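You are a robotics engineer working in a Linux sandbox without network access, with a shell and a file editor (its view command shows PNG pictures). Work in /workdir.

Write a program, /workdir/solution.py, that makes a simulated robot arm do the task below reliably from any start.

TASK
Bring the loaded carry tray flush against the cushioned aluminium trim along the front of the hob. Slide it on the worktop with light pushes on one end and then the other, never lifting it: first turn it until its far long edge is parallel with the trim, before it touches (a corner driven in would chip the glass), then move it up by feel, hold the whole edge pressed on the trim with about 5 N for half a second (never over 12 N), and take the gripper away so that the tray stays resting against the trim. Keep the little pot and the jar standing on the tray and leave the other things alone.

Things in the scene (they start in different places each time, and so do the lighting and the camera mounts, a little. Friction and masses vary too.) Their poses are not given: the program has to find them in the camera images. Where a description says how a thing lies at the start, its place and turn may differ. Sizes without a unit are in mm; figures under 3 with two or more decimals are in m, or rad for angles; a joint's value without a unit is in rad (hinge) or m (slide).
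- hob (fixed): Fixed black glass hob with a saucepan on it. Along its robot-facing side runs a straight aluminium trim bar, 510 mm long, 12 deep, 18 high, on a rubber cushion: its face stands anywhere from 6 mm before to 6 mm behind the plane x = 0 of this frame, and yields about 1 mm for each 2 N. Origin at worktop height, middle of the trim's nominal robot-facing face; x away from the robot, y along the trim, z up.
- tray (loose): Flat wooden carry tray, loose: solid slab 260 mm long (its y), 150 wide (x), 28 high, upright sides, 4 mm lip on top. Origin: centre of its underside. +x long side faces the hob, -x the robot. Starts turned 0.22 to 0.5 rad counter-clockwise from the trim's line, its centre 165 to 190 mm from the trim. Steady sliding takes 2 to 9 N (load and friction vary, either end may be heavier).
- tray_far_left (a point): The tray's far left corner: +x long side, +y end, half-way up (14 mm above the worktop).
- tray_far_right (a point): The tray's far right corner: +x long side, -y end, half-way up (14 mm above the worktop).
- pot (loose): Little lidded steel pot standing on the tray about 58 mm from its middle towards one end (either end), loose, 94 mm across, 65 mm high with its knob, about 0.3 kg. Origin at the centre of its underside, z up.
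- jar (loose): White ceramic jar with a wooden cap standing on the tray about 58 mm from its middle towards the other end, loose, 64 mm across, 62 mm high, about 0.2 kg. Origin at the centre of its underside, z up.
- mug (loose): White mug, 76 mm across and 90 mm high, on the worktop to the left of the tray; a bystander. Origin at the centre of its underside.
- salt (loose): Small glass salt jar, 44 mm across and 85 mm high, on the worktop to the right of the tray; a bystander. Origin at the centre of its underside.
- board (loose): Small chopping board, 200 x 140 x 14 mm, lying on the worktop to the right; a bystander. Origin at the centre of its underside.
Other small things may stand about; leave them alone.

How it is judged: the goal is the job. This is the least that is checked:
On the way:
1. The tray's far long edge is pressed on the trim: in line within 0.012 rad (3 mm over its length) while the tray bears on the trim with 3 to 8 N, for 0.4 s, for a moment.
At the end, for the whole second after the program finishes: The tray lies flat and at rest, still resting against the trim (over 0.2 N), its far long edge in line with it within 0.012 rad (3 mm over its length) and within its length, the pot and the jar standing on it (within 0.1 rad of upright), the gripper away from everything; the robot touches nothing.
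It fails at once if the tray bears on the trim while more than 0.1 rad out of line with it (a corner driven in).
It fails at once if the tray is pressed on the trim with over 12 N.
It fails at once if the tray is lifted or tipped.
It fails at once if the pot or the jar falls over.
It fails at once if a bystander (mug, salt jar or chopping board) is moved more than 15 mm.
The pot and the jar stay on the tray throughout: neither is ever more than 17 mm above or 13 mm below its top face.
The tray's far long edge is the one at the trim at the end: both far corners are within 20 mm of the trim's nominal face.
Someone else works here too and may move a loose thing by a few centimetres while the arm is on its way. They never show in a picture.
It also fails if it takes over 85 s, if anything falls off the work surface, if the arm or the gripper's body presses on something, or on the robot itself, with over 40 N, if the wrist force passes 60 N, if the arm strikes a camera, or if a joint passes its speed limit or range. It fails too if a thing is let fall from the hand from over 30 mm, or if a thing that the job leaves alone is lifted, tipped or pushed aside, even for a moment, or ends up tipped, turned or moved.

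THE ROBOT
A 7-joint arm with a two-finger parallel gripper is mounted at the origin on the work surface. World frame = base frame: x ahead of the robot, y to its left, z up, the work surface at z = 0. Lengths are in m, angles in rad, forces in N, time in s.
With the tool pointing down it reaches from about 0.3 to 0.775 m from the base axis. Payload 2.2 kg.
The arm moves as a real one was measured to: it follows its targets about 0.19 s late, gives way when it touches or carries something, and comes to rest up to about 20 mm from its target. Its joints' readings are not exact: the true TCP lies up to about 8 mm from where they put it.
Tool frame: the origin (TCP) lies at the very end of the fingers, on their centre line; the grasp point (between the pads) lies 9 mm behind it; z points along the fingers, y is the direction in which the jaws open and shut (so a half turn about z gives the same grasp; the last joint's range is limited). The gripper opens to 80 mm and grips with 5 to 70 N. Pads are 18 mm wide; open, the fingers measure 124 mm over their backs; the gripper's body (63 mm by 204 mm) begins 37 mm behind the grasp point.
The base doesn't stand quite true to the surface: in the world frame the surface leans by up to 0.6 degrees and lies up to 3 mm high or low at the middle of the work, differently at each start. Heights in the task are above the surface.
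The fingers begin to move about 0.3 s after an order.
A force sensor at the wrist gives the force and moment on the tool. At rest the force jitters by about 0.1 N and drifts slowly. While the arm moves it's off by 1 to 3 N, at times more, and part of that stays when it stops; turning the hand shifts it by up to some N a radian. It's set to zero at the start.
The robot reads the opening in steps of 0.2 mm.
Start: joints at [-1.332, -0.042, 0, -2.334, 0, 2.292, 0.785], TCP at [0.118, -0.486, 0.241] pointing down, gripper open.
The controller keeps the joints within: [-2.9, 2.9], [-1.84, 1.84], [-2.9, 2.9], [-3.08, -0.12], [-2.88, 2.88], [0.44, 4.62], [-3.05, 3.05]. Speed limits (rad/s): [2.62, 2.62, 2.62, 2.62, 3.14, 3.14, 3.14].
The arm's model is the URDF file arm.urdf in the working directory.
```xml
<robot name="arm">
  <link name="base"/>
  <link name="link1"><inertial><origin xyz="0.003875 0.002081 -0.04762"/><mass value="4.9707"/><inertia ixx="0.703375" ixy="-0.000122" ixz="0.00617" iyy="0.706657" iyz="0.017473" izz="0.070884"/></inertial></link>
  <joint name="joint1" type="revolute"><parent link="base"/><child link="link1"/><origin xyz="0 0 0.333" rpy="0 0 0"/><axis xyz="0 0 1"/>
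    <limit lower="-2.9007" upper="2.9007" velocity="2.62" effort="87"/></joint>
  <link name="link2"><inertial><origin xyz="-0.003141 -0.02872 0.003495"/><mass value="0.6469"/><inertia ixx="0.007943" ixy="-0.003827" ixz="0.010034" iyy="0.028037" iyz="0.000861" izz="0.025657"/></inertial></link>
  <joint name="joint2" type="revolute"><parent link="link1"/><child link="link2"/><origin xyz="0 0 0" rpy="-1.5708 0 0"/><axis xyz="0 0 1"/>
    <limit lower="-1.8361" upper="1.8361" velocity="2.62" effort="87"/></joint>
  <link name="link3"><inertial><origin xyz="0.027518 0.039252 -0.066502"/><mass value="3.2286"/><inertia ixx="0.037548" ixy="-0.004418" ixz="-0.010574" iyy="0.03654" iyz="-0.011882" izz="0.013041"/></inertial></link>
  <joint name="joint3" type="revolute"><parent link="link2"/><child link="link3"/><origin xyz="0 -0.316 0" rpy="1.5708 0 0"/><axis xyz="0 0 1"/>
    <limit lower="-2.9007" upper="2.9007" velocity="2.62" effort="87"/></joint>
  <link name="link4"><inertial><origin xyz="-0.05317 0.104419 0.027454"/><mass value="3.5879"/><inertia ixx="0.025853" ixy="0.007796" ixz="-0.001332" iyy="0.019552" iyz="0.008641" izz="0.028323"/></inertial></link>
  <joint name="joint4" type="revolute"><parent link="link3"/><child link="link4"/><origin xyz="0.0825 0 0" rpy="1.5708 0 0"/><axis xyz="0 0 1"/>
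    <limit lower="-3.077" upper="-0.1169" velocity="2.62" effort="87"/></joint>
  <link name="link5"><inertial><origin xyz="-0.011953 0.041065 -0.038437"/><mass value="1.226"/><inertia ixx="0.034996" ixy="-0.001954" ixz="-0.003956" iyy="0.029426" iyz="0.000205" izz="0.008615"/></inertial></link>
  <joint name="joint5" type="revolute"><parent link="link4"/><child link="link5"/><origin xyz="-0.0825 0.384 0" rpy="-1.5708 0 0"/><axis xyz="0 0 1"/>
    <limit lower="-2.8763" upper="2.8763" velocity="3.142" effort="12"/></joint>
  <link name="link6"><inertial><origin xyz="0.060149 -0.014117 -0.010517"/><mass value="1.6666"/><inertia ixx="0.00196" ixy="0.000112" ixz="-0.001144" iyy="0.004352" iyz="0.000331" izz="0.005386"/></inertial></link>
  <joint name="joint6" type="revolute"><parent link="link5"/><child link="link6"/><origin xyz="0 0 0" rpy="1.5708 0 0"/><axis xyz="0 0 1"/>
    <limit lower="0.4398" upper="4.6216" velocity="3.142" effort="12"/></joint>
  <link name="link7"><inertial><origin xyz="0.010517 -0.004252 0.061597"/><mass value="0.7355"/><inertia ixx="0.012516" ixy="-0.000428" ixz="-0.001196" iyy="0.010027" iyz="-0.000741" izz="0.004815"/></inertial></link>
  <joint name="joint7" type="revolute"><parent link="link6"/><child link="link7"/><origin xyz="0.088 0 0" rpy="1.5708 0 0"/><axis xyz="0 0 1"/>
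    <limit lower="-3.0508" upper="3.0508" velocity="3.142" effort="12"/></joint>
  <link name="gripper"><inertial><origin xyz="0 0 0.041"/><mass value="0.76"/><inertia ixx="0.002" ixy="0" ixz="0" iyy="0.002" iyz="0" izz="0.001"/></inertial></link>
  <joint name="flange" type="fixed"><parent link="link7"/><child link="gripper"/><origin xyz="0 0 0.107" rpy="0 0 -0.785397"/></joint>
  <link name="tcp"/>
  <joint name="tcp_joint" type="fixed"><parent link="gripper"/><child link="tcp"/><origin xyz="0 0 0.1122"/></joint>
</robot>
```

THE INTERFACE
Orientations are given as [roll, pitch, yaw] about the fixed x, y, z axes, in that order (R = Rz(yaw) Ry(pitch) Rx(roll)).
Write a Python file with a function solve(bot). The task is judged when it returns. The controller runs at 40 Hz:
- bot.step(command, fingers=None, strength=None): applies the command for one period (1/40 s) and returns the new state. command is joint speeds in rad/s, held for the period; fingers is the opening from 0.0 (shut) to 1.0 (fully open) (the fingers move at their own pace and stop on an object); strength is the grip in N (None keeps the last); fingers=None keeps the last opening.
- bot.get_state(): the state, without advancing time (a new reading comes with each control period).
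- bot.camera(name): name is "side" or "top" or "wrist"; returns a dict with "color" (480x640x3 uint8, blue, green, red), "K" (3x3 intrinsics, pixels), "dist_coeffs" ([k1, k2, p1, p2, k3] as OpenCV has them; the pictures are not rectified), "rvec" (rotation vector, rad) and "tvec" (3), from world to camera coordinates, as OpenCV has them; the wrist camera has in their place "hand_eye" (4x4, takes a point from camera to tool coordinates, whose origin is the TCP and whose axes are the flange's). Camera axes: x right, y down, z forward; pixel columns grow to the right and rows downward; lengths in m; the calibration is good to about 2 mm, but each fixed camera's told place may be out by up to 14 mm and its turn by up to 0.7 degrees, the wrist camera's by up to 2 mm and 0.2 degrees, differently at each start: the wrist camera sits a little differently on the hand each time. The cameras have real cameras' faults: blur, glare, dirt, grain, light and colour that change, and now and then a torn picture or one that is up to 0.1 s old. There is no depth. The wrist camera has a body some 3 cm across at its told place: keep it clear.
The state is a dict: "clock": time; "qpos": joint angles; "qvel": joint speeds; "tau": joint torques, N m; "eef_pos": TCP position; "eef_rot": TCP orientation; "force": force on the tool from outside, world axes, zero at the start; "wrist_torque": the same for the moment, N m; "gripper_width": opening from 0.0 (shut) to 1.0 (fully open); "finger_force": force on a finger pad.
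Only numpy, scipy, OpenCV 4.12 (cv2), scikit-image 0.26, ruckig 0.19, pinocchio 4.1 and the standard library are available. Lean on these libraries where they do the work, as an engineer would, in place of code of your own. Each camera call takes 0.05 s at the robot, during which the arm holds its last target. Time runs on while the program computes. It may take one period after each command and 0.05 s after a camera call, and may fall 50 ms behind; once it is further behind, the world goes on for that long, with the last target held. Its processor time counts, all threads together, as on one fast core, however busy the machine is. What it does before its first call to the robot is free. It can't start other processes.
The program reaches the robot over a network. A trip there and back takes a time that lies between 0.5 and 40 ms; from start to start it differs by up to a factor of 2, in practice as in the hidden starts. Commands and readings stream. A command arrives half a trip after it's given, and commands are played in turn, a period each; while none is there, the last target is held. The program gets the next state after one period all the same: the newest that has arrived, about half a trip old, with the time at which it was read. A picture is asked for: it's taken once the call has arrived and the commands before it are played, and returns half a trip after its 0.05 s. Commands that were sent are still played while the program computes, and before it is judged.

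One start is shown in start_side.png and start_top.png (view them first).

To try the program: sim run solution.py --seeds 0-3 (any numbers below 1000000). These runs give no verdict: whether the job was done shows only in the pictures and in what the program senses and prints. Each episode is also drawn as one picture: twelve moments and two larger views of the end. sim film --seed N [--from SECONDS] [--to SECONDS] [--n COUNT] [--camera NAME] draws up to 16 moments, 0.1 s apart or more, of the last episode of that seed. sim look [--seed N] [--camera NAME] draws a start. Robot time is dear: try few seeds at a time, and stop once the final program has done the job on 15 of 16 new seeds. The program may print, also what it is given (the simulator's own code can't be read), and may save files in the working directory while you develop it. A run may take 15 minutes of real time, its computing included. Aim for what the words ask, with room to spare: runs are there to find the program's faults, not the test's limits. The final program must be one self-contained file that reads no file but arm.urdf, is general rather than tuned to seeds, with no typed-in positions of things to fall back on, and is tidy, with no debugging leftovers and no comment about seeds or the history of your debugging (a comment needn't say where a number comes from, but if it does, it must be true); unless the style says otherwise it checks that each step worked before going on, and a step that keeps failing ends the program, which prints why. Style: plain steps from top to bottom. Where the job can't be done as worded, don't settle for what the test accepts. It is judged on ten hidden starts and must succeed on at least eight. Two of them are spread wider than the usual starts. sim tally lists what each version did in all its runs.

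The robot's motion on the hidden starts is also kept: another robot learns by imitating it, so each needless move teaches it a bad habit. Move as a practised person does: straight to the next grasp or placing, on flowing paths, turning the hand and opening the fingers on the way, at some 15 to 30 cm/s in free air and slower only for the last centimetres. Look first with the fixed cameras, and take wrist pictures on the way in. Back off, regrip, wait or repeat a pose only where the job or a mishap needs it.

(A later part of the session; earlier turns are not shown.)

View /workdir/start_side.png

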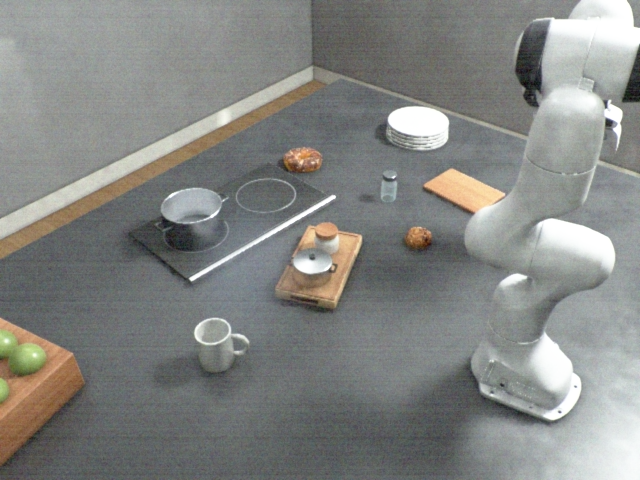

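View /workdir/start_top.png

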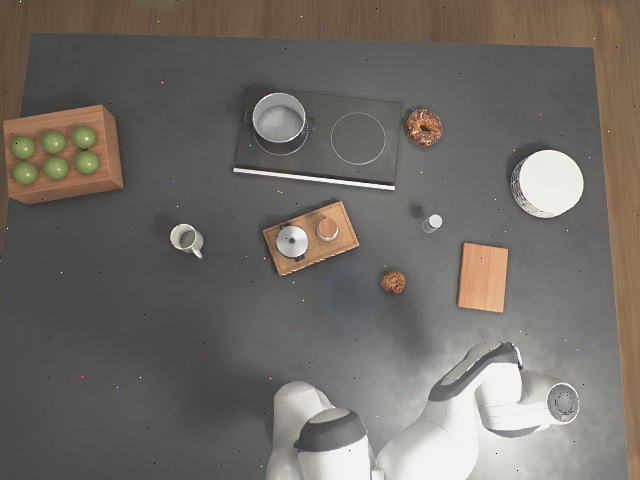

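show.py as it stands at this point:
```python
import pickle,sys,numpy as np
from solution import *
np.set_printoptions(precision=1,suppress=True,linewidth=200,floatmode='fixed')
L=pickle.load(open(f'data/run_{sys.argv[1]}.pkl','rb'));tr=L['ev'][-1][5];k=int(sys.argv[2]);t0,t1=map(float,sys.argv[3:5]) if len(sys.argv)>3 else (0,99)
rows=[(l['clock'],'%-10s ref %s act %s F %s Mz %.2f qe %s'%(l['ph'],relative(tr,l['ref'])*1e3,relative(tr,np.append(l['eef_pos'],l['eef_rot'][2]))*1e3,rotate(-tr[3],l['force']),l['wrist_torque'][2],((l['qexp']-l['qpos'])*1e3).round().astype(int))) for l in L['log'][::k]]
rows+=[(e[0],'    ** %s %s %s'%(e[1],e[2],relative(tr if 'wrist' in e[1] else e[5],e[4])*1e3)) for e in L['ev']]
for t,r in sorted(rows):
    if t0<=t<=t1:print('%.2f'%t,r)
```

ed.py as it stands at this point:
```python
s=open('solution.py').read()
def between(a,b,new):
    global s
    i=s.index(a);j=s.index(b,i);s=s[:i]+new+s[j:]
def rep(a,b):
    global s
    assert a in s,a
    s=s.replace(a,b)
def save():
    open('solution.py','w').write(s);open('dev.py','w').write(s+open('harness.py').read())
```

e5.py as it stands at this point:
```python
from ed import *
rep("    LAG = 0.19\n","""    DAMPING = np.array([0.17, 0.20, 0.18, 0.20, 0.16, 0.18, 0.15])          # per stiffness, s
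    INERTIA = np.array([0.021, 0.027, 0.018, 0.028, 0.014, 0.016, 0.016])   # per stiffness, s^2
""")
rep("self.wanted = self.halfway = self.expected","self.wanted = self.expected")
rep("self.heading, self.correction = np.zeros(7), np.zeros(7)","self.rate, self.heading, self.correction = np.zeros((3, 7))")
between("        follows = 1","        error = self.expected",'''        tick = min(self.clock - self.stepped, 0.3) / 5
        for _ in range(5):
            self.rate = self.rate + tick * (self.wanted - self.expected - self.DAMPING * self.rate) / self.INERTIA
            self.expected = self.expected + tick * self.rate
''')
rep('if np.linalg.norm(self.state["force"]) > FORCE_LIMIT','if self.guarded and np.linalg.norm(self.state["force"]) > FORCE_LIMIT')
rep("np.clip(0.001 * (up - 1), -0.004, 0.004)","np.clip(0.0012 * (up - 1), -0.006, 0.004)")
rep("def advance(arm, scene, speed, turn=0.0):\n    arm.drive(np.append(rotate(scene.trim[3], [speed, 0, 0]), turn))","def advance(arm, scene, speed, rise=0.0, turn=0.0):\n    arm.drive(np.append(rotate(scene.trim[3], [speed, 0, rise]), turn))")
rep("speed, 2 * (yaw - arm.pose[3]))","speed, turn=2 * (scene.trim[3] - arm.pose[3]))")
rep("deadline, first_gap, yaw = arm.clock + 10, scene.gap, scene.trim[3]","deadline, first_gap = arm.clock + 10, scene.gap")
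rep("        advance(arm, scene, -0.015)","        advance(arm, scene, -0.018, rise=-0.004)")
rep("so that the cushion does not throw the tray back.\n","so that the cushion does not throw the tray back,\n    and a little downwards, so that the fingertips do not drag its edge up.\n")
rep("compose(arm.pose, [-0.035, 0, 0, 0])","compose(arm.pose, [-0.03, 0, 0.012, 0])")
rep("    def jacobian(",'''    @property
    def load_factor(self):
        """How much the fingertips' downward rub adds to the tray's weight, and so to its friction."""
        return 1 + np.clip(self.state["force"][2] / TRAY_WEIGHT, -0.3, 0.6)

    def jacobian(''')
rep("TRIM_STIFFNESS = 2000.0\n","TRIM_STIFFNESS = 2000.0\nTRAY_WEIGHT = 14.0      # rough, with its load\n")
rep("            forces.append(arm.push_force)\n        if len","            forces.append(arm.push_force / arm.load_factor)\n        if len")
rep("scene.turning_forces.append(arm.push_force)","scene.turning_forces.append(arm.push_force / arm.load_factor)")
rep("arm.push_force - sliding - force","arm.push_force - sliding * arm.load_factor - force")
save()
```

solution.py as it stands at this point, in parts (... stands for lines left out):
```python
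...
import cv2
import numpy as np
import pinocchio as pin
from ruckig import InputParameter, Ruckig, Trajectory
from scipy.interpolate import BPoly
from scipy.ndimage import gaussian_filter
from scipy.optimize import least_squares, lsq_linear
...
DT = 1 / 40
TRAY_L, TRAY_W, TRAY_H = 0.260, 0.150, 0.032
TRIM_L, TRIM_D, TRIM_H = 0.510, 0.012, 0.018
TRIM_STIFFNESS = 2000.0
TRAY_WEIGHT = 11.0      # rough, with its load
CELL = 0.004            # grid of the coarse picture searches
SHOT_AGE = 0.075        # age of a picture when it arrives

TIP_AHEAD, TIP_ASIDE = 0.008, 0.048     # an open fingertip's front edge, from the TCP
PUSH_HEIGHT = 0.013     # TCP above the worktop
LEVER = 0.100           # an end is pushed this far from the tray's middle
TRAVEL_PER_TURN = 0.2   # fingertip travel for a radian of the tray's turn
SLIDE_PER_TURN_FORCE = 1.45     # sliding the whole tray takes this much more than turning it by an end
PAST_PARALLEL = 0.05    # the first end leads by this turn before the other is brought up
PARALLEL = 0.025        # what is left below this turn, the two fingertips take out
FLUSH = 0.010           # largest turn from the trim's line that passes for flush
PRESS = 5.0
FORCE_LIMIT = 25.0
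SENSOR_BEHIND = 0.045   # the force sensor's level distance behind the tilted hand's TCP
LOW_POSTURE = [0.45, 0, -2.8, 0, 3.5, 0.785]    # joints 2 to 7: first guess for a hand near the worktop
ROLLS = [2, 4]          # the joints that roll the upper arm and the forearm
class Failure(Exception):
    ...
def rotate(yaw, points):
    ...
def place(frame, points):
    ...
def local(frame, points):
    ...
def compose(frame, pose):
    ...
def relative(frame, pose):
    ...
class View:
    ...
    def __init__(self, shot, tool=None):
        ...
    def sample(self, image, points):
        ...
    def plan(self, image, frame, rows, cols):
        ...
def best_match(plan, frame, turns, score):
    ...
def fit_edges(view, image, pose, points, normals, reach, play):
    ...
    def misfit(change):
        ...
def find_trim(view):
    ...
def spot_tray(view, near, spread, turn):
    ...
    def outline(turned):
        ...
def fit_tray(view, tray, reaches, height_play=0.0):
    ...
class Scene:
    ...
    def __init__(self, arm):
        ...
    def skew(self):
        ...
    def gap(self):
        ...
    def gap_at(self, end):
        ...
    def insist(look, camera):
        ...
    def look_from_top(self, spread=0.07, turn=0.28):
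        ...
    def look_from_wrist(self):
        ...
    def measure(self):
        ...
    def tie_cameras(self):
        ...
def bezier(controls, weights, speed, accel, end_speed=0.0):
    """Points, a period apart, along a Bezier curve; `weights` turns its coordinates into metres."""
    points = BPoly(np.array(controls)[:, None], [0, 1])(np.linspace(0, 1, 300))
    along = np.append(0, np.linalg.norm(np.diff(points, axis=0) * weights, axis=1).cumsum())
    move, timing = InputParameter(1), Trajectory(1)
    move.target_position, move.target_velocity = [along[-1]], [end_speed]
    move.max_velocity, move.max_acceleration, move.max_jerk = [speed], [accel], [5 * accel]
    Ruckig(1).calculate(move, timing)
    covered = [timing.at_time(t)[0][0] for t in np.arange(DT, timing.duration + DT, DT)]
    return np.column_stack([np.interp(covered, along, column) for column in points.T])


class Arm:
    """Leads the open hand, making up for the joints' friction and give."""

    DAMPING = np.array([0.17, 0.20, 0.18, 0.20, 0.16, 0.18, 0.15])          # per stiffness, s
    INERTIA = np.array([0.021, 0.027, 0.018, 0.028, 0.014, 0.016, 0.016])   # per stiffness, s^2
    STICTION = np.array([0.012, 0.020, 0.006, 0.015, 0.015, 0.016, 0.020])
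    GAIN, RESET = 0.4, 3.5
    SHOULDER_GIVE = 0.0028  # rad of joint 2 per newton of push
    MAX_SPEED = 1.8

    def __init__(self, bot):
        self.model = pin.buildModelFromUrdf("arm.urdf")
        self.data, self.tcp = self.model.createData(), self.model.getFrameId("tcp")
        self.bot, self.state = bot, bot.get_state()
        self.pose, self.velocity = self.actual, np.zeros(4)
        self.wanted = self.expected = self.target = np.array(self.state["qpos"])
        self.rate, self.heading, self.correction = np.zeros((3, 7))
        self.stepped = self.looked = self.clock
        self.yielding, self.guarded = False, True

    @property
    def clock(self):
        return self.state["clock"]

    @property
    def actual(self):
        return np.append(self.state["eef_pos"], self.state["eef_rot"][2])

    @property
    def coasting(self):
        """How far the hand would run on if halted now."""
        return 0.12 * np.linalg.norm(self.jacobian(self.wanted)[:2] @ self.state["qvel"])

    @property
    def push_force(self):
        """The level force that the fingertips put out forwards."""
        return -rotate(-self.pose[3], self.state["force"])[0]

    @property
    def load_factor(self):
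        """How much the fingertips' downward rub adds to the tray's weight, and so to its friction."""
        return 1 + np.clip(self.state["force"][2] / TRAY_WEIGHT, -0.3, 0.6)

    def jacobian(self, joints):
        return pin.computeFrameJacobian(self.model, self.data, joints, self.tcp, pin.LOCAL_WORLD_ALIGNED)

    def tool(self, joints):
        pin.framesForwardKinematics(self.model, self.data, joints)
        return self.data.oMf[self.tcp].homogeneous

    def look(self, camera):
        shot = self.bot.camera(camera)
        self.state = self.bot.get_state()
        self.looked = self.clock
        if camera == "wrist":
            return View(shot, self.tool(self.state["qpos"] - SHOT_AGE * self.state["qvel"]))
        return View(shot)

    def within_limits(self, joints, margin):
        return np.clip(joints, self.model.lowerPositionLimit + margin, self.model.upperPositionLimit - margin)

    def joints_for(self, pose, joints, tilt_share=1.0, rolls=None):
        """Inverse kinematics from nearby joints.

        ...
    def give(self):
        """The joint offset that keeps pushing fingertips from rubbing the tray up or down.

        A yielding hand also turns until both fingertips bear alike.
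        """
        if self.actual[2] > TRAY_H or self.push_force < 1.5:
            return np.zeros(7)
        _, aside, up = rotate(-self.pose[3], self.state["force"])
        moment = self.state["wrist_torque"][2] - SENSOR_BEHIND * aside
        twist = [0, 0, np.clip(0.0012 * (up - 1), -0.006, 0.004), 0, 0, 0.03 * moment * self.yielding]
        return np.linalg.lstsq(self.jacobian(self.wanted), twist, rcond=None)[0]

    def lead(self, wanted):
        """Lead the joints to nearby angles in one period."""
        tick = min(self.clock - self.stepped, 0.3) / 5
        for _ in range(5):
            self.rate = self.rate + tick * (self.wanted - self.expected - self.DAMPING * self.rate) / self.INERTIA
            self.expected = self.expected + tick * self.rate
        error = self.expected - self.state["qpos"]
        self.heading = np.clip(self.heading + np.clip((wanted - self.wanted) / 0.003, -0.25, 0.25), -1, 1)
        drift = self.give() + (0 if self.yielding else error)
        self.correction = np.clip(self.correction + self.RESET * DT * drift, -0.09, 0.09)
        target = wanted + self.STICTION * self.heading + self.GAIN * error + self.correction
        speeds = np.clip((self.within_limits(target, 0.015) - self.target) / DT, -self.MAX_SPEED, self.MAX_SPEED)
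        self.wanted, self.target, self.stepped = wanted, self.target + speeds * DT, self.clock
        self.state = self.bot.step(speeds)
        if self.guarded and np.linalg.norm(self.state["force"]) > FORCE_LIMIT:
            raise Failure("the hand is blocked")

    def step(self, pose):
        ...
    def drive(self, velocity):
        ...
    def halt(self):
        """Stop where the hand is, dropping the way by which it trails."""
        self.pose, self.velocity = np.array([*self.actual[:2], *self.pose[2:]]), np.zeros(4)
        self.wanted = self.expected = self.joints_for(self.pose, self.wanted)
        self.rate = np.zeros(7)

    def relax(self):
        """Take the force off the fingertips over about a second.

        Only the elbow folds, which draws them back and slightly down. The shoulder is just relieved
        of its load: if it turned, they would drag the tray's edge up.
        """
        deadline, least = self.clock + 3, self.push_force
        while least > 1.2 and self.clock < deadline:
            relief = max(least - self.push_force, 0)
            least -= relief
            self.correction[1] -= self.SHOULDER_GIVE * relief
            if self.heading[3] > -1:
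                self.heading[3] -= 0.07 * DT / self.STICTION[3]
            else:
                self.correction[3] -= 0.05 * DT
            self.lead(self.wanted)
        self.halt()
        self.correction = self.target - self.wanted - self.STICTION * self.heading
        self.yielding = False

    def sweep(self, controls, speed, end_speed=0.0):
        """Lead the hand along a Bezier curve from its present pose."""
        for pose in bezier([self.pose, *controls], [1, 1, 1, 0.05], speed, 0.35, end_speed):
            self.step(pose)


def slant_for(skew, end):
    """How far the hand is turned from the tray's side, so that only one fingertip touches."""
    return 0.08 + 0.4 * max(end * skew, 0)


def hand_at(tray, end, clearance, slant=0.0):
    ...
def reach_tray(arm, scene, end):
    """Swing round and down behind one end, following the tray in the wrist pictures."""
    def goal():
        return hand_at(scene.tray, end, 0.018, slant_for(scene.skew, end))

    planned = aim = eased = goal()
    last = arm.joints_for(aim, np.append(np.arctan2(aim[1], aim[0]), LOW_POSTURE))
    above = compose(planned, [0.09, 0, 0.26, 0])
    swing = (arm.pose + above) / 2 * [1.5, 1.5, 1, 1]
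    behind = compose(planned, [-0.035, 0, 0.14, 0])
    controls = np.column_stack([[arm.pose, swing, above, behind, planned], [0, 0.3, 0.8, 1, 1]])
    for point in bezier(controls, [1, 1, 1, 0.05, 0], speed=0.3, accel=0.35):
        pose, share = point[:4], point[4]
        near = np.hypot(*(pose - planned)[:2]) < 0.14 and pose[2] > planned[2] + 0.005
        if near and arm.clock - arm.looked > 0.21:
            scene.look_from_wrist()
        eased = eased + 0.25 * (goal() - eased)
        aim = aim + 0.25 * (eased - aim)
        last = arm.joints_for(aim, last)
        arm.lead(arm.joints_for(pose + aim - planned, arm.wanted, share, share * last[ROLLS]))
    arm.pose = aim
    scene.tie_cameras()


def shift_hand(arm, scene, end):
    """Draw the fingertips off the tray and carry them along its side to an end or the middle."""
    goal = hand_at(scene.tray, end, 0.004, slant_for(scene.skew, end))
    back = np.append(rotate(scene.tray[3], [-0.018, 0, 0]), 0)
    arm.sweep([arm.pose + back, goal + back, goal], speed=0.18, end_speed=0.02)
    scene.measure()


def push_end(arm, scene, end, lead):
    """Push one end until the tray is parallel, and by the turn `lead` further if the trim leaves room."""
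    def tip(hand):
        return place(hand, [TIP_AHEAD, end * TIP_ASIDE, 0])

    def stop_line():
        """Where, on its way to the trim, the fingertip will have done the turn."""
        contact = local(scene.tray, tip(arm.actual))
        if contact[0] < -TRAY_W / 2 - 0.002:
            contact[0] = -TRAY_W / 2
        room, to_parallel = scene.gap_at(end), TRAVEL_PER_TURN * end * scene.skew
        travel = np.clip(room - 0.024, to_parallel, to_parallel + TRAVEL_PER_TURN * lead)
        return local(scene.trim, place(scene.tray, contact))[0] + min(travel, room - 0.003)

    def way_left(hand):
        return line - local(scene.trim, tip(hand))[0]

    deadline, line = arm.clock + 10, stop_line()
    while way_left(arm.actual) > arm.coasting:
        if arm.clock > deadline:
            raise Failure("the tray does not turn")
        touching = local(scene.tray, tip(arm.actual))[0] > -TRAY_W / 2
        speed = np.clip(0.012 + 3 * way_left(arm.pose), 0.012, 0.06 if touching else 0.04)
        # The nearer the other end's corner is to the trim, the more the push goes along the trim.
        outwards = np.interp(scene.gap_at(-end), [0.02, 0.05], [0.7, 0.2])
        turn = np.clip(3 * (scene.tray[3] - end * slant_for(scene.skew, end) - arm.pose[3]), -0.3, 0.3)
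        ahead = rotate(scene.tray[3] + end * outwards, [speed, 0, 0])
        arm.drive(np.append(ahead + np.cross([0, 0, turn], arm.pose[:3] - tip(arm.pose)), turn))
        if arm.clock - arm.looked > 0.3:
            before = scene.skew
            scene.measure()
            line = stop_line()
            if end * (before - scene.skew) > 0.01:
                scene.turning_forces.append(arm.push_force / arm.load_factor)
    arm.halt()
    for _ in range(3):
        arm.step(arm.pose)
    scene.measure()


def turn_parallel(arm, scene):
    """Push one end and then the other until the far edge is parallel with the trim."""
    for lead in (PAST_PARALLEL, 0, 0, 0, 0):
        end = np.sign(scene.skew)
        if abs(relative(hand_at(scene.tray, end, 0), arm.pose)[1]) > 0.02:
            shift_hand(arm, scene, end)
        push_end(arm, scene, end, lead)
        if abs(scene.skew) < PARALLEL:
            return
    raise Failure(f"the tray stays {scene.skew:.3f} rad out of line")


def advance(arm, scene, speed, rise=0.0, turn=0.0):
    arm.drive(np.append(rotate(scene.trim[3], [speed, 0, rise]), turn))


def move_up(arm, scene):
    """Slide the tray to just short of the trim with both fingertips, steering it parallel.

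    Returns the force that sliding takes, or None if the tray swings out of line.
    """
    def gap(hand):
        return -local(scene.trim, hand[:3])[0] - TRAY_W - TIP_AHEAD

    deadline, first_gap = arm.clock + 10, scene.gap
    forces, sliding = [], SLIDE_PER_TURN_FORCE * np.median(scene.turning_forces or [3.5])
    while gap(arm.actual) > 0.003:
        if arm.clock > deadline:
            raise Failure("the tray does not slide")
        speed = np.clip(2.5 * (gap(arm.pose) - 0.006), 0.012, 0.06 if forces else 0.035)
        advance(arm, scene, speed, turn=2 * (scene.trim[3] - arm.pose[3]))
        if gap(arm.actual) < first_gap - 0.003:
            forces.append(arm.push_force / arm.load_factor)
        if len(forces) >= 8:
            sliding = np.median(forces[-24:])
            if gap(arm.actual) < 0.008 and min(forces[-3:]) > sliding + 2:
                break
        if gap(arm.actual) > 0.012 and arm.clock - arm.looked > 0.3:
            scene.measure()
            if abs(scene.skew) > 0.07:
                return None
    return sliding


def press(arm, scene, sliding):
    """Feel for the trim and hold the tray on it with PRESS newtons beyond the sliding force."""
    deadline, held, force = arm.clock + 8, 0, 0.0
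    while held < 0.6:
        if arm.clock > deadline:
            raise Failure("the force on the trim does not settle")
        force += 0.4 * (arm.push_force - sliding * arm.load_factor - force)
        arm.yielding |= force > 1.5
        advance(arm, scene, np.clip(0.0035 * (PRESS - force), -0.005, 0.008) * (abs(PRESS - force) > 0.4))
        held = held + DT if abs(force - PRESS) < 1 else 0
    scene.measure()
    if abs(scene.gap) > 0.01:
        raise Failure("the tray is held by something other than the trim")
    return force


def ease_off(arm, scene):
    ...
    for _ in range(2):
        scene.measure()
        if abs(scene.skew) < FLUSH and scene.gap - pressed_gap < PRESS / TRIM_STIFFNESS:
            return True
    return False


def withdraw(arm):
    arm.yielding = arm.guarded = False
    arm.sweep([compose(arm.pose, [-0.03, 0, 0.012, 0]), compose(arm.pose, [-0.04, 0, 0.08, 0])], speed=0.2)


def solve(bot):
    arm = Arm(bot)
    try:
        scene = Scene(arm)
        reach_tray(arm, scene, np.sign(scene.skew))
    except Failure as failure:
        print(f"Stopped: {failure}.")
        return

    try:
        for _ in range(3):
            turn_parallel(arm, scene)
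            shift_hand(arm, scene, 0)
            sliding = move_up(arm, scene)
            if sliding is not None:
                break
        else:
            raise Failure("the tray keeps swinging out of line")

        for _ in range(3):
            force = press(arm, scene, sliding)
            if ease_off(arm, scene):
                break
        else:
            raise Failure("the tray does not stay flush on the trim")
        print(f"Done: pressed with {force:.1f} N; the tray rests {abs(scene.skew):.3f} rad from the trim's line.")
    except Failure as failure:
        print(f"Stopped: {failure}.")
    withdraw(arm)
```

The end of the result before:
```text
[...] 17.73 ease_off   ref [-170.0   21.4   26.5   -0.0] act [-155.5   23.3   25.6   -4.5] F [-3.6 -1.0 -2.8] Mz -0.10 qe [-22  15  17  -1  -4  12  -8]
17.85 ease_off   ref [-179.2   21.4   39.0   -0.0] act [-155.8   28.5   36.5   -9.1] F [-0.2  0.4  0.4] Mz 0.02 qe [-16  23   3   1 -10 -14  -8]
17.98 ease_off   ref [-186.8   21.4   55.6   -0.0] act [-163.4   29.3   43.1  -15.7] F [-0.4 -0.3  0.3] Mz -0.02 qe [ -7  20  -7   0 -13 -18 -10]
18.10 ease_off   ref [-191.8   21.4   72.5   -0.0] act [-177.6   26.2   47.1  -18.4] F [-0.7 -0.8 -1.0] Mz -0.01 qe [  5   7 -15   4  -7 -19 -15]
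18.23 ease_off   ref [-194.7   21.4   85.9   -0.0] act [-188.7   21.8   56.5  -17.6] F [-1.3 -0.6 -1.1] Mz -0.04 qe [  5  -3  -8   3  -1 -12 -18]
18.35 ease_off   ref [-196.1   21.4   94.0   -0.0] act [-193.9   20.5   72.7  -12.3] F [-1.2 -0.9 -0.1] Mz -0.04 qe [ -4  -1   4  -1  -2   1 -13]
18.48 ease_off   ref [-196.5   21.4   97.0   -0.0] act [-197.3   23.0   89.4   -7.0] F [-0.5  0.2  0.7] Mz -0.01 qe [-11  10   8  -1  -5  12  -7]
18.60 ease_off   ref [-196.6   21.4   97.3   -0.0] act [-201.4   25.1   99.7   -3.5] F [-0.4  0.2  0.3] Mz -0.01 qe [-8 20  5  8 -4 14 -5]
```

```bash
cd /workdir; python3 show.py 483781 3 7.8 9.6; python3 show.py 483781 6 12.5 19.5
```

```text
7.81 shift_hand ref [-234.0   -9.8   14.7   47.7] act [-243.7    6.5   14.9   47.6] F [-0.3  0.2 -0.6] Mz 0.00 qe [13  4 -6 -1 14  9  4]
7.88 shift_hand ref [-232.0  -11.8   14.7   49.6] act [-242.1   -2.3   15.5   51.7] F [-0.8  0.1 -0.7] Mz -0.03 qe [10  5 -6 -1 10  9  4]
7.96 shift_hand ref [-230.4  -12.4   14.7   50.3] act [-240.1   -9.1   15.7   52.3] F [-0.1  0.1  0.0] Mz -0.03 qe [ 6  5 -5  0  6  7  5]
8.07     ** look_from_top True [-133.9   35.5    1.7  -66.0]
8.10 push_end   ref [-229.5  -12.5   14.7   50.1] act [-236.2  -15.4   14.5   48.8] F [-0.5 -0.4 -0.3] Mz -0.02 qe [ 1  1 -2  4 -2  1  9]
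8.18 push_end   ref [-227.6  -13.0   14.7   48.7] act [-234.3  -15.7   13.7   49.3] F [-0.6  0.2 -0.2] Mz -0.01 qe [-1 -2  0  5 -3 -3 11]
8.25 push_end   ref [-225.0  -13.7   14.7   47.0] act [-232.8  -15.3   13.1   45.8] F [-3.5  0.4  2.6] Mz -0.17 qe [ 1 -4  0  6 -1 -5  8]
8.32 push_end   ref [-222.1  -14.4   14.7   45.5] act [-232.4  -15.4   12.9   36.4] F [-5.0  1.7  2.8] Mz -0.05 qe [ 4 -3  1  9  1 -5  0]
8.44     ** look_from_top True [-134.0   35.7    1.7  -61.7]
8.47 push_end   ref [-219.3  -15.2   14.7   44.3] act [-230.0  -16.4   13.1   23.5] F [-4.3  1.3  0.2] Mz -0.08 qe [ 11   0   1   9   6  -1 -11]
8.54 push_end   ref [-216.9  -15.8   14.7   43.6] act [-227.7  -17.7   13.3   21.2] F [-3.7  0.4 -1.1] Mz -0.06 qe [ 14   2   0   6   6   5 -14]
8.62 push_end   ref [-214.9  -16.3   14.7   43.3] act [-225.1  -18.9   13.4   21.1] F [-3.4  0.8 -1.8] Mz -0.11 qe [ 15   2  -1   3   4   9 -12]
8.69 push_end   ref [-213.4  -16.7   14.7   43.2] act [-222.1  -20.0   13.5   21.2] F [-3.3  0.3 -2.0] Mz -0.16 qe [ 16   0  -2  -1   2  10 -10]
8.77 push_end   ref [-212.3  -17.0   14.7   43.1] act [-219.4  -20.7   13.3   21.6] F [-3.8 -0.2 -0.9] Mz -0.21 qe [15 -2 -2 -3  1  7 -9]
8.82     ** look_from_top True [-129.6   35.7    1.7    8.8]
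8.90 push_end   ref [-211.6  -17.3   14.7   48.0] act [-216.4  -21.5   12.9   22.9] F [-5.4 -0.6  1.5] Mz -0.11 qe [12 -5  1 -3  1  2 -7]
8.97 push_end   ref [-211.0  -17.6   14.7   55.6] act [-216.0  -21.5   13.0   23.7] F [-5.8 -1.9  0.2] Mz -0.24 qe [10 -4  3  0  0 -1 -7]
9.05 push_end   ref [-215.6  -21.3   14.7   60.6] act [-215.2  -21.2   13.1   32.8] F [-5.1 -3.1 -1.7] Mz -0.41 qe [-30  -1  19   2 -31  -8 -11]
9.16     ** look_from_top True [-126.4   37.2    1.7   36.0]
9.18 shift_hand ref [-215.6  -21.3   14.7   60.6] act [-212.4  -18.5   13.5   77.2] F [-3.4 -1.3 -1.1] Mz -0.31 qe [-26  -3  12  -6  -8   1   7]
9.26 shift_hand ref [-215.9  -21.3   14.7   60.6] act [-212.5  -18.5   13.5   89.6] F [-3.1 -0.5 -1.0] Mz -0.14 qe [-17  -4   7  -8   5   3  11]
9.33 shift_hand ref [-217.1  -21.1   14.7   60.3] act [-212.9  -18.7   13.4   90.8] F [-2.0  0.4 -0.5] Mz -0.05 qe [-10  -6   3  -8   9   3  13]
9.41 shift_hand ref [-219.6  -19.5   14.7   58.5] act [-212.9  -18.8   13.4   89.6] F [-1.6  0.7 -0.4] Mz -0.02 qe [-7 -6  0 -8  9  4 13]
9.48 shift_hand ref [-222.4  -15.5   14.7   54.0] act [-212.8  -18.8   13.5   89.7] F [-1.7  0.1 -0.9] Mz -0.07 qe [ -5  -7  -2 -11  11   6  12]
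9.56 shift_hand ref [-225.1   -9.2   14.7   46.9] act [-212.7  -18.4   14.3   86.0] F [-1.1 -0.2 -1.3] Mz -0.02 qe [  1  -9  -7 -12  13   2  12]
12.52 shift_hand ref [-209.7   38.7   14.7   -2.7] act [-222.5   41.3   15.7   -0.5] F [-0.6 -0.9 -0.6] Mz -0.02 qe [16  7  9 -4 16  9  9]
12.71     ** look_from_top True [-118.7   37.8    1.7   -7.8]
12.73 move_up    ref [-206.1   38.2   14.7   -2.2] act [-212.6   37.1   16.5    6.3] F [-0.2 -0.4 -0.3] Mz 0.02 qe [-2  8 -1  2 -1  4 10]
12.88 move_up    ref [-201.5   38.1   14.7   -1.7] act [-208.9   39.6   15.0    8.4] F [-0.4  0.3 -0.2] Mz 0.03 qe [-5  4 -4  9 -1 -2 10]
13.07     ** look_from_top True [-119.2   37.8    1.7   -5.5]
13.10 move_up    ref [-196.3   38.1   14.7   -1.2] act [-206.2   38.5   13.4  -12.0] F [-8.2  1.1  6.1] Mz 0.17 qe [ 6  3 -1 13  4 -1 -6]
13.25 move_up    ref [-191.0   38.1   14.7   -0.9] act [-206.0   38.5   13.3  -12.0] F [-12.9   0.0   9.0] Mz 0.23 qe [11  5  1 20  7 -5 -4]
13.44     ** look_from_top True [-115.5   37.8    1.7   -5.8]
13.47 move_up    ref [-185.8   38.1   14.7   -0.6] act [-196.9   38.4   14.2   -8.5] F [-5.6  0.1 -3.4] Mz -0.01 qe [11 10 -4 11  3 15 -3]
13.62 move_up    ref [-179.1   38.1   14.7   -0.4] act [-185.5   39.3   14.9   -5.8] F [-4.2 -0.0 -2.3] Mz -0.06 qe [ 1  5 -5 -5 -2 22 -7]
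13.77 move_up    ref [-173.7   38.1   14.7   -0.3] act [-180.0   39.5   14.3   -4.3] F [-7.3  0.1  2.0] Mz 0.03 qe [-3  0 -2 -6 -3 12 -5]
13.82     ** look_from_top True [-93.0  39.7   1.7  -2.6]
13.97 move_up    ref [-170.0   38.1   14.7   -0.2] act [-176.7   39.1   14.4   -2.2] F [-7.1  0.5  1.1] Mz 0.06 qe [-2  2  2  5  0 -1 -1]
14.12 move_up    ref [-167.7   38.1   14.7   -0.1] act [-172.8   38.9   14.4   -0.6] F [-7.2  0.5  1.1] Mz 0.04 qe [-1  1  2  5  1 -6  0]
14.19     ** look_from_top True [-85.9  39.8   1.7   3.3]
14.34 move_up    ref [-165.8   38.1   14.7   -0.1] act [-166.8   38.6   14.3    0.8] F [-6.2  0.4  0.5] Mz 0.06 qe [-1 -3  0 -1  0 -3  0]
14.49 move_up    ref [-164.0   38.1   14.7   -0.1] act [-165.2   38.6   14.3    0.6] F [-6.9  0.2  0.9] Mz 0.08 qe [-2 -3  0 -2  0 -3  0]
14.64 move_up    ref [-162.2   38.1   14.7   -0.0] act [-164.3   38.5   14.4    0.6] F [-6.9  0.3  0.9] Mz 0.10 qe [-1 -1  0 -1  0 -1  0]
14.79 move_up    ref [-160.4   38.1   14.7   -0.0] act [-163.0   38.5   14.3    0.3] F [-8.1  0.5  1.6] Mz 0.12 qe [-1 -1  0  0  0  0  0]
14.94 move_up    ref [-158.6   38.1   14.7   -0.0] act [-162.6   38.5   14.3   -0.2] F [-9.1  0.6  2.3] Mz 0.12 qe [0 1 1 3 0 0 1]
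15.09 move_up    ref [-156.8   38.1   14.7   -0.0] act [-161.8   38.7   14.3   -0.8] F [-9.9  1.2  2.0] Mz 0.09 qe [1 3 0 6 1 1 0]
15.24 press      ref [-155.1   38.1   14.7   -0.0] act [-160.6   39.1   14.4   -2.3] F [-11.1   1.3   2.0] Mz 0.05 qe [ 2  5 -1  7  1  4 -1]
15.39 press      ref [-153.8   38.1   14.7   -0.0] act [-159.8   39.4   14.4   -3.8] F [-13.3   1.6   3.4] Mz 0.03 qe [ 3  6 -2 10  0  5 -3]
15.54 press      ref [-152.8   38.1   14.7   -0.0] act [-159.7   39.4   14.4   -4.2] F [-14.3   1.5   4.4] Mz 0.03 qe [ 4  8 -1 14  1  3 -2]
15.69 press      ref [-152.2   38.1   14.7   -0.0] act [-159.5   39.4   14.4   -4.5] F [-13.9   1.2   3.3] Mz 0.04 qe [ 4  9 -1 16  1  2 -2]
15.84 press      ref [-151.7   38.1   14.7   -0.0] act [-158.7   39.4   14.4   -4.7] F [-15.7   1.3   4.9] Mz 0.03 qe [ 5 10 -2 16  2  6 -3]
15.99 press      ref [-151.6   38.1   14.7   -0.0] act [-158.7   39.4   14.5   -4.7] F [-15.2   1.1   3.8] Mz 0.02 qe [ 5 11 -2 17  2  8 -3]
16.14 press      ref [-151.6   38.1   14.7   -0.0] act [-158.7   39.4   14.5   -4.9] F [-15.0   0.8   2.4] Mz 0.01 qe [ 5 12 -2 17  2 11 -4]
16.29 press      ref [-152.0   38.1   14.7   -0.0] act [-158.7   39.4   14.6   -4.8] F [-14.7   0.6   1.5] Mz 0.00 qe [ 5 13 -2 16  2 14 -4]
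16.44 press      ref [-152.5   38.1   14.7   -0.0] act [-158.7   39.4   14.6   -4.9] F [-14.5   0.6   1.5] Mz 0.01 qe [ 5 13 -2 16  2 14 -4]
16.59 press      ref [-153.1   38.1   14.7   -0.0] act [-158.7   39.3   14.6   -4.9] F [-14.7   0.7   1.2] Mz 0.01 qe [ 5 12 -3 14  1 15 -5]
16.74 press      ref [-153.7   38.1   14.7   -0.0] act [-158.7   39.3   14.7   -4.9] F [-13.0   0.4   0.4] Mz -0.01 qe [ 4 12 -3 13  1 16 -5]
16.89 press      ref [-153.9   38.1   14.7   -0.0] act [-158.8   39.4   14.8   -4.8] F [-11.9   0.5  -0.6] Mz 0.01 qe [ 4 12 -3 12  1 17 -5]
17.04 press      ref [-154.0   38.1   14.7   -0.0] act [-158.8   39.4   14.8   -4.9] F [-11.8   0.5  -0.6] Mz 0.01 qe [ 4 11 -3 10  1 18 -5]
17.19 press      ref [-154.0   38.1   14.7   -0.0] act [-158.8   39.4   14.8   -4.8] F [-11.8   0.6  -0.4] Mz 0.01 qe [ 4 11 -3 10  1 18 -5]
17.38     ** look_from_top True [-71.9  40.3   1.7  -5.1]
17.41 ease_off   ref [-153.9   38.1   14.7   -0.0] act [-158.8   39.4   14.7   -4.8] F [-11.6   0.4  -0.5] Mz 0.00 qe [ 4 11 -3 10  1 18 -5]
17.56 ease_off   ref [-153.9   38.1   14.7   -0.0] act [-158.8   39.4   14.7   -4.8] F [-10.7  -0.0  -0.3] Mz -0.02 qe [ 4 11 -3 10  1 18 -5]
17.71 ease_off   ref [-153.9   38.1   14.7   -0.0] act [-158.9   39.5   14.7   -4.8] F [-9.7 -0.3  0.0] Mz -0.06 qe [ 4 11 -3 10  1 18 -5]
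17.86 ease_off   ref [-153.9   38.1   14.7   -0.0] act [-159.1   39.5   14.6   -4.8] F [-8.6 -0.8  0.4] Mz -0.08 qe [ 4 11 -3 11  1 18 -5]
18.01 ease_off   ref [-153.9   38.1   14.7   -0.0] act [-159.2   39.6   14.6   -4.9] F [-7.4 -1.2  0.6] Mz -0.13 qe [ 4 11 -3 11  1 18 -5]
18.16 ease_off   ref [-153.9   38.1   14.7   -0.0] act [-159.4   39.6   14.5   -5.1] F [-6.2 -1.3  0.9] Mz -0.14 qe [ 4 11 -3 11  1 18 -5]
18.31 ease_off   ref [-153.9   38.1   14.7   -0.0] act [-159.5   39.7   14.4   -5.4] F [-4.7 -1.4  0.8] Mz -0.15 qe [ 4 11 -3 12  0 18 -5]
18.46 ease_off   ref [-153.9   38.1   14.7   -0.0] act [-159.7   39.8   14.5   -5.5] F [-3.1 -1.5 -0.1] Mz -0.15 qe [ 4 12 -3 12  0 18 -5]
18.61 ease_off   ref [-153.9   38.1   14.7   -0.0] act [-159.9   40.6   14.5   -4.9] F [-1.8 -0.6 -0.2] Mz -0.10 qe [ 3 12 -4 14  0 16 -5]
18.80     ** look_from_top True [-72.0  40.3   1.7  -8.4]
18.82 ease_off   ref [-160.0   42.5   14.7   -0.0] act [-160.4   44.2   14.2   -3.4] F [-0.8  0.1 -0.1] Mz -0.04 qe [ 12   4 -14  -4   5  29  -7]
18.98 ease_off   ref [-161.5   42.5   15.3   -0.0] act [-160.3   45.7   14.9   -4.0] F [-1.2  0.3 -0.5] Mz -0.02 qe [  9   5 -14  -1   2  20  -7]
19.12 ease_off   ref [-168.2   42.5   19.3   -0.0] act [-159.9   44.6   18.0   -6.6] F [-2.5  1.1 -2.1] Mz 0.10 qe [  7   6 -11   3   0   1  -7]
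19.27 ease_off   ref [-179.1   42.5   30.6   -0.0] act [-161.0   40.8   24.2   -9.4] F [-0.0  0.2  0.0] Mz -0.01 qe [ 0 11 -2  2 -6 -9 -7]
19.43 ease_off   ref [-188.9   42.5   49.5   -0.0] act [-169.1   39.2   30.4   -5.2] F [ 0.2  0.3 -0.3] Mz -0.02 qe [-11   7  10  -1  -9 -13  -3]
```

```bash
cd /workdir; cat > e7.py <<'E'
from ed import *
rep("PUSH_HEIGHT = 0.013","PUSH_HEIGHT = 0.015")
rep("""        drift = self.give() + (0 if self.yielding else error)
""","""        give = self.give()
        drift = give if self.yielding else give + error
""")
rep("self.GAIN * error + self.correction","self.GAIN * error + give + self.correction")
rep("""        self.pose, self.velocity = np.array([*self.actual[:2], *self.pose[2:]]), np.zeros(4)
""","""        trail = relative(self.pose, self.actual)[0] + self.coasting
        self.pose, self.velocity = compose(self.pose, [trail, 0, 0, 0]), np.zeros(4)
""")
between("        self.halt()\n        self.correction = self.target","    def sweep(",'''
    def withdraw(self):
        """Fold elbow and shoulder together, which takes the hand back and up without turning it."""
        fold = min(0.3, self.wanted[3] - self.model.lowerPositionLimit[3] - 0.02)
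        start = self.wanted
        for shoulder, elbow in bezier(fold * np.array([[0, 0], [0.3, 0.4], [1, 1]]), 0.22, 0.2, 0.35):
            self.lead(start - [0, shoulder, 0, elbow, 0, 0, 0])

''')
rep("        deadline, least = self.clock + 3, self.push_force\n        while least > 1.2","        self.yielding = True\n        deadline, least = self.clock + 2.5, self.push_force\n        while least > 1.0")
between("def withdraw(arm)","def solve","")
rep("""        print(f"Stopped: {failure}.")
    withdraw(arm)""","""        print(f"Stopped: {failure}.")
        arm.guarded = False
        arm.relax()
    arm.withdraw()""")
rep("        return -rotate(-self.pose[3], self.state[\"force\"])[0]","        return -self.force[0]")
rep("    @property\n    def push_force",'''    @property
    def force(self):
        """The force on the hand: ahead, to the left and up."""
        return rotate(-self.pose[3], self.state["force"] - self.force_zero)

    @property
    def push_force''')
rep('self.state["force"][2] / TRAY','self.force[2] / TRAY')
rep('_, aside, up = rotate(-self.pose[3], self.state["force"])','_, aside, up = self.force')
rep("        self.yielding, self.guarded = False, True\n","        self.yielding, self.guarded = False, True\n        self.force_zero, self.recent_forces = np.zeros(3), deque(maxlen=14)\n        self.pictured = self.pose\n")
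rep("        self.state = self.bot.step(speeds)\n","        self.state = self.bot.step(speeds)\n        self.recent_forces.append(self.state[\"force\"])\n")
rep("    def jacobian(",'''    def tare(self):
        """Zero the force on the last stretch of a move through free air."""
        self.force_zero = np.median(self.recent_forces, axis=0)

    def jacobian(''')
between("        if camera == \"wrist\"","    def within_limits",'''        tool = self.tool(self.state["qpos"] - SHOT_AGE * self.state["qvel"])
        self.pictured = np.append(tool[:3, 3], np.arctan2(tool[1, 0], tool[0, 0]))
        return View(shot, tool if camera == "wrist" else None)

''')
rep("    def look(self, camera):\n",'    def look(self, camera):\n        """Take a picture, and note where the hand was at that moment."""\n')
rep("    return 0.08 + 0.4 * max(end * skew, 0)","    return min(0.13 + 0.3 * end * skew, 0.07 + end * skew)")
rep("    arm.pose = aim\n","    arm.pose = aim\n    arm.tare()\n")
rep("end_speed=0.02)\n","end_speed=0.02)\n    arm.tare()\n")
between("def push_end","def turn_parallel",'''def push_end(arm, scene, end, lead):
    """Push one end until the tray is parallel, and by the turn `lead` further if the trim leaves room."""
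    def tip(hand):
        return place(hand, [TIP_AHEAD, end * TIP_ASIDE, 0])

    def way_left(hand):
        """What the fingertip has still to travel, reckoned from the last picture."""
        room, to_parallel = scene.gap_at(end), TRAVEL_PER_TURN * end * scene.skew
        travel = np.clip(room - 0.026, to_parallel, to_parallel + TRAVEL_PER_TURN * lead)
        return contact + min(travel, room - 0.003) - local(scene.tray, tip(hand))[0]

    deadline, contact = arm.clock + 10, -TRAY_W / 2
    while way_left(arm.actual) > arm.coasting:
        if arm.clock > deadline:
            raise Failure("the tray does not turn")
        reached = local(scene.tray, tip(arm.actual))[0]
        if arm.push_force > 2 and reached > contact - 0.008:
            contact = min(contact, reached)
        speed = np.clip(0.012 + 3 * way_left(arm.pose), 0.012, 0.06 if reached > contact else 0.04)
        # The nearer the other end's corner is to the trim, the more the push goes along the trim.
        outwards = np.interp(scene.gap_at(-end), [0.02, 0.05], [0.7, 0.2])
        turn = np.clip(3 * (scene.tray[3] - end * slant_for(scene.skew, end) - arm.pose[3]), -0.3, 0.3)
        ahead = rotate(scene.tray[3] + end * outwards, [speed, 0, 0])
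        arm.drive(np.append(ahead + np.cross([0, 0, turn], arm.pose[:3] - tip(arm.pose)), turn))
        if arm.clock - arm.looked > 0.3:
            before = scene.skew
            scene.measure()
            if end * (before - scene.skew) > 0.015:
                contact = local(scene.tray, tip(arm.pictured))[0]
                scene.turning_forces.append(arm.push_force / arm.load_factor)
            if scene.gap_at(-end) < 0.003 and abs(scene.skew) > 0.1:
                raise Failure("there is no room to turn the tray without driving its corner in")
    arm.halt()
    for _ in range(3):
        arm.step(arm.pose)
    scene.measure()


''')
between("    def gap(hand):","def press(",'''    def depth(hand):
        return local(scene.trim, hand[:3])[0]

    def gap(hand):
        return min(touches[-2:]) - depth(hand)

    touches = [-TRAY_W - TIP_AHEAD]     # estimates of the hand's depth when the tray meets the trim
    deadline, first_gap = arm.clock + 10, scene.gap
    forces, sliding = [], SLIDE_PER_TURN_FORCE * np.median(scene.turning_forces or [3.5])
    while gap(arm.actual) > 0.004:
        if arm.clock > deadline:
            raise Failure("the tray does not slide")
        speed = np.clip(2.5 * (gap(arm.pose) - 0.007), 0.012, 0.055 if forces else 0.03)
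        advance(arm, scene, speed, turn=2 * (scene.trim[3] - arm.pose[3]))
        if gap(arm.actual) < first_gap - 0.002:
            forces.append(arm.push_force / arm.load_factor)
        if len(forces) >= 8:
            sliding = np.median(forces[-24:])
            if gap(arm.actual) < 0.008 and min(forces[-3:]) > sliding + 2:
                break
        if gap(arm.actual) > 0.008 and arm.clock - arm.looked > 0.3:
            scene.measure()
            if abs(scene.skew) > 0.07:
                arm.halt()
                return None
            if scene.gap < first_gap - 0.002:
                touches.append(depth(arm.pictured) + scene.gap)
    return sliding


''')
rep("speed, rise=0.0, turn=0.0","speed, turn=0.0");rep("[speed, 0, rise]","[speed, 0, 0]")
save()
E
python3 e7.py; sim run dev.py --seeds 0,2,3,5,9,10
```

```text
seed 0: stopped at 0.00 s: the program stopped with an error, or used up its computing time (0.0 s)
  peaks (forces smoothed over 0.04 s; joint_speed as a share of its limit): {'wrist_N': 0.0, 'joint_speed': 0.0}
  printed:
    Traceback (most recent call last):
      File "/workdir/dev.py", line 704, in solve
        tag='%06d'%(int(abs(_L['shots'][0][1]['tvec'][0])*1e9)%1000000);print('tag',tag, 'start',np.round(relative(_L['ev'][0][5],_L['ev'][0][4]),3) if _L['ev'] else '')
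                            ~~~~~~~~~~~^^^
    IndexError: list index out of range
    Traceback (most recent call last):
      File "/workdir/dev.py", line 702, in solve
        try:_solve(_B(bot))
            ~~~~~~^^^^^^^^^
      File "/workdir/dev.py", line 640, in solve
        arm = Arm(bot)
      File "/workdir/dev.py", line 310, in __init__
        self.force_zero, self.recent_forces = np.zeros(3), deque(maxlen=14)
                                                           ^^^^^
    NameError: name 'deque' is not defined
seed 2: stopped at 0.00 s: the program stopped with an error, or used up its computing time (0.0 s)
  peaks (forces smoothed over 0.04 s; joint_speed as a share of its limit): {'wrist_N': 0.0, 'joint_speed': 0.0}
  printed:
    Traceback (most recent call last):
      File "/workdir/dev.py", line 704, in solve
        tag='%06d'%(int(abs(_L['shots'][0][1]['tvec'][0])*1e9)%1000000);print('tag',tag, 'start',np.round(relative(_L['ev'][0][5],_L['ev'][0][4]),3) if _L['ev'] else '')
                            ~~~~~~~~~~~^^^
    IndexError: list index out of range
    Traceback (most recent call last):
      File "/workdir/dev.py", line 702, in solve
        try:_solve(_B(bot))
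            ~~~~~~^^^^^^^^^
      File "/workdir/dev.py", line 640, in solve
        arm = Arm(bot)
      File "/workdir/dev.py", line 310, in __init__
        self.force_zero, self.recent_forces = np.zeros(3), deque(maxlen=14)
                                                           ^^^^^
    NameError: name 'deque' is not defined
seed 3: stopped at 0.00 s: the program stopped with an error, or used up its computing time (0.0 s)
  peaks (forces smoothed over 0.04 s; joint_speed as a share of its limit): {'wrist_N': 0.0, 'joint_speed': 0.0}
  printed:
    Traceback (most recent call last):
      File "/workdir/dev.py", line 704, in solve
        tag='%06d'%(int(abs(_L['shots'][0][1]['tvec'][0])*1e9)%1000000);print('tag',tag, 'start',np.round(relative(_L['ev'][0][5],_L['ev'][0][4]),3) if _L['ev'] else '')
                            ~~~~~~~~~~~^^^
    IndexError: list index out of range
    Traceback (most recent call last):
      File "/workdir/dev.py", line 702, in solve
        try:_solve(_B(bot))
            ~~~~~~^^^^^^^^^
      File "/workdir/dev.py", line 640, in solve
        arm = Arm(bot)
      File "/workdir/dev.py", line 310, in __init__
        self.force_zero, self.recent_forces = np.zeros(3), deque(maxlen=14)
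                                                           ^^^^^
    NameError: name 'deque' is not defined
seed 5: stopped at 0.00 s: the program stopped with an error, or used up its computing time (0.0 s)
  peaks (forces smoothed over 0.04 s; joint_speed as a share of its limit): {'wrist_N': 0.0, 'joint_speed': 0.0}
  printed:
    Traceback (most recent call last):
      File "/workdir/dev.py", line 704, in solve
        tag='%06d'%(int(abs(_L['shots'][0][1]['tvec'][0])*1e9)%1000000);print('tag',tag, 'start',np.round(relative(_L['ev'][0][5],_L['ev'][0][4]),3) if _L['ev'] else '')
                            ~~~~~~~~~~~^^^
    IndexError: list index out of range
    Traceback (most recent call last):
      File "/workdir/dev.py", line 702, in solve
        try:_solve(_B(bot))
            ~~~~~~^^^^^^^^^
      File "/workdir/dev.py", line 640, in solve
        arm = Arm(bot)
      File "/workdir/dev.py", line 310, in __init__
        self.force_zero, self.recent_forces = np.zeros(3), deque(maxlen=14)
                                                           ^^^^^
    NameError: name 'deque' is not defined
seed 9: stopped at 0.00 s: the program stopped with an error, or used up its computing time (0.0 s)
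  peaks (forces smoothed over 0.04 s; joint_speed as a share of its limit): {'wrist_N': 0.0, 'joint_speed': 0.0}
  printed:
    Traceback (most recent call last):
      File "/workdir/dev.py", line 704, in solve
        tag='%06d'%(int(abs(_L['shots'][0][1]['tvec'][0])*1e9)%1000000);print('tag',tag, 'start',np.round(relative(_L['ev'][0][5],_L['ev'][0][4]),3) if _L['ev'] else '')
                            ~~~~~~~~~~~^^^
    IndexError: list index out of range
    Traceback (most recent call last):
      File "/workdir/dev.py", line 702, in solve
        try:_solve(_B(bot))
            ~~~~~~^^^^^^^^^
      File "/workdir/dev.py", line 640, in solve
        arm = Arm(bot)
      File "/workdir/dev.py", line 310, in __init__
        self.force_zero, self.recent_forces = np.zeros(3), deque(maxlen=14)
                                                           ^^^^^
    NameError: name 'deque' is not defined
seed 10: stopped at 0.00 s: the program stopped with an error, or used up its computing time (0.0 s)
  peaks (forces smoothed over 0.04 s; joint_speed as a share of its limit): {'wrist_N': 0.0, 'joint_speed': 0.0}
  printed:
    Traceback (most recent call last):
      File "/workdir/dev.py", line 704, in solve
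        tag='%06d'%(int(abs(_L['shots'][0][1]['tvec'][0])*1e9)%1000000);print('tag',tag, 'start',np.round(relative(_L['ev'][0][5],_L['ev'][0][4]),3) if _L['ev'] else '')
                            ~~~~~~~~~~~^^^
    IndexError: list index out of range
    Traceback (most recent call last):
      File "/workdir/dev.py", line 702, in solve
        try:_solve(_B(bot))
            ~~~~~~^^^^^^^^^
      File "/workdir/dev.py", line 640, in solve
        arm = Arm(bot)
      File "/workdir/dev.py", line 310, in __init__
        self.force_zero, self.recent_forces = np.zeros(3), deque(maxlen=14)
                                                           ^^^^^
    NameError: name 'deque' is not defined
6 run
```

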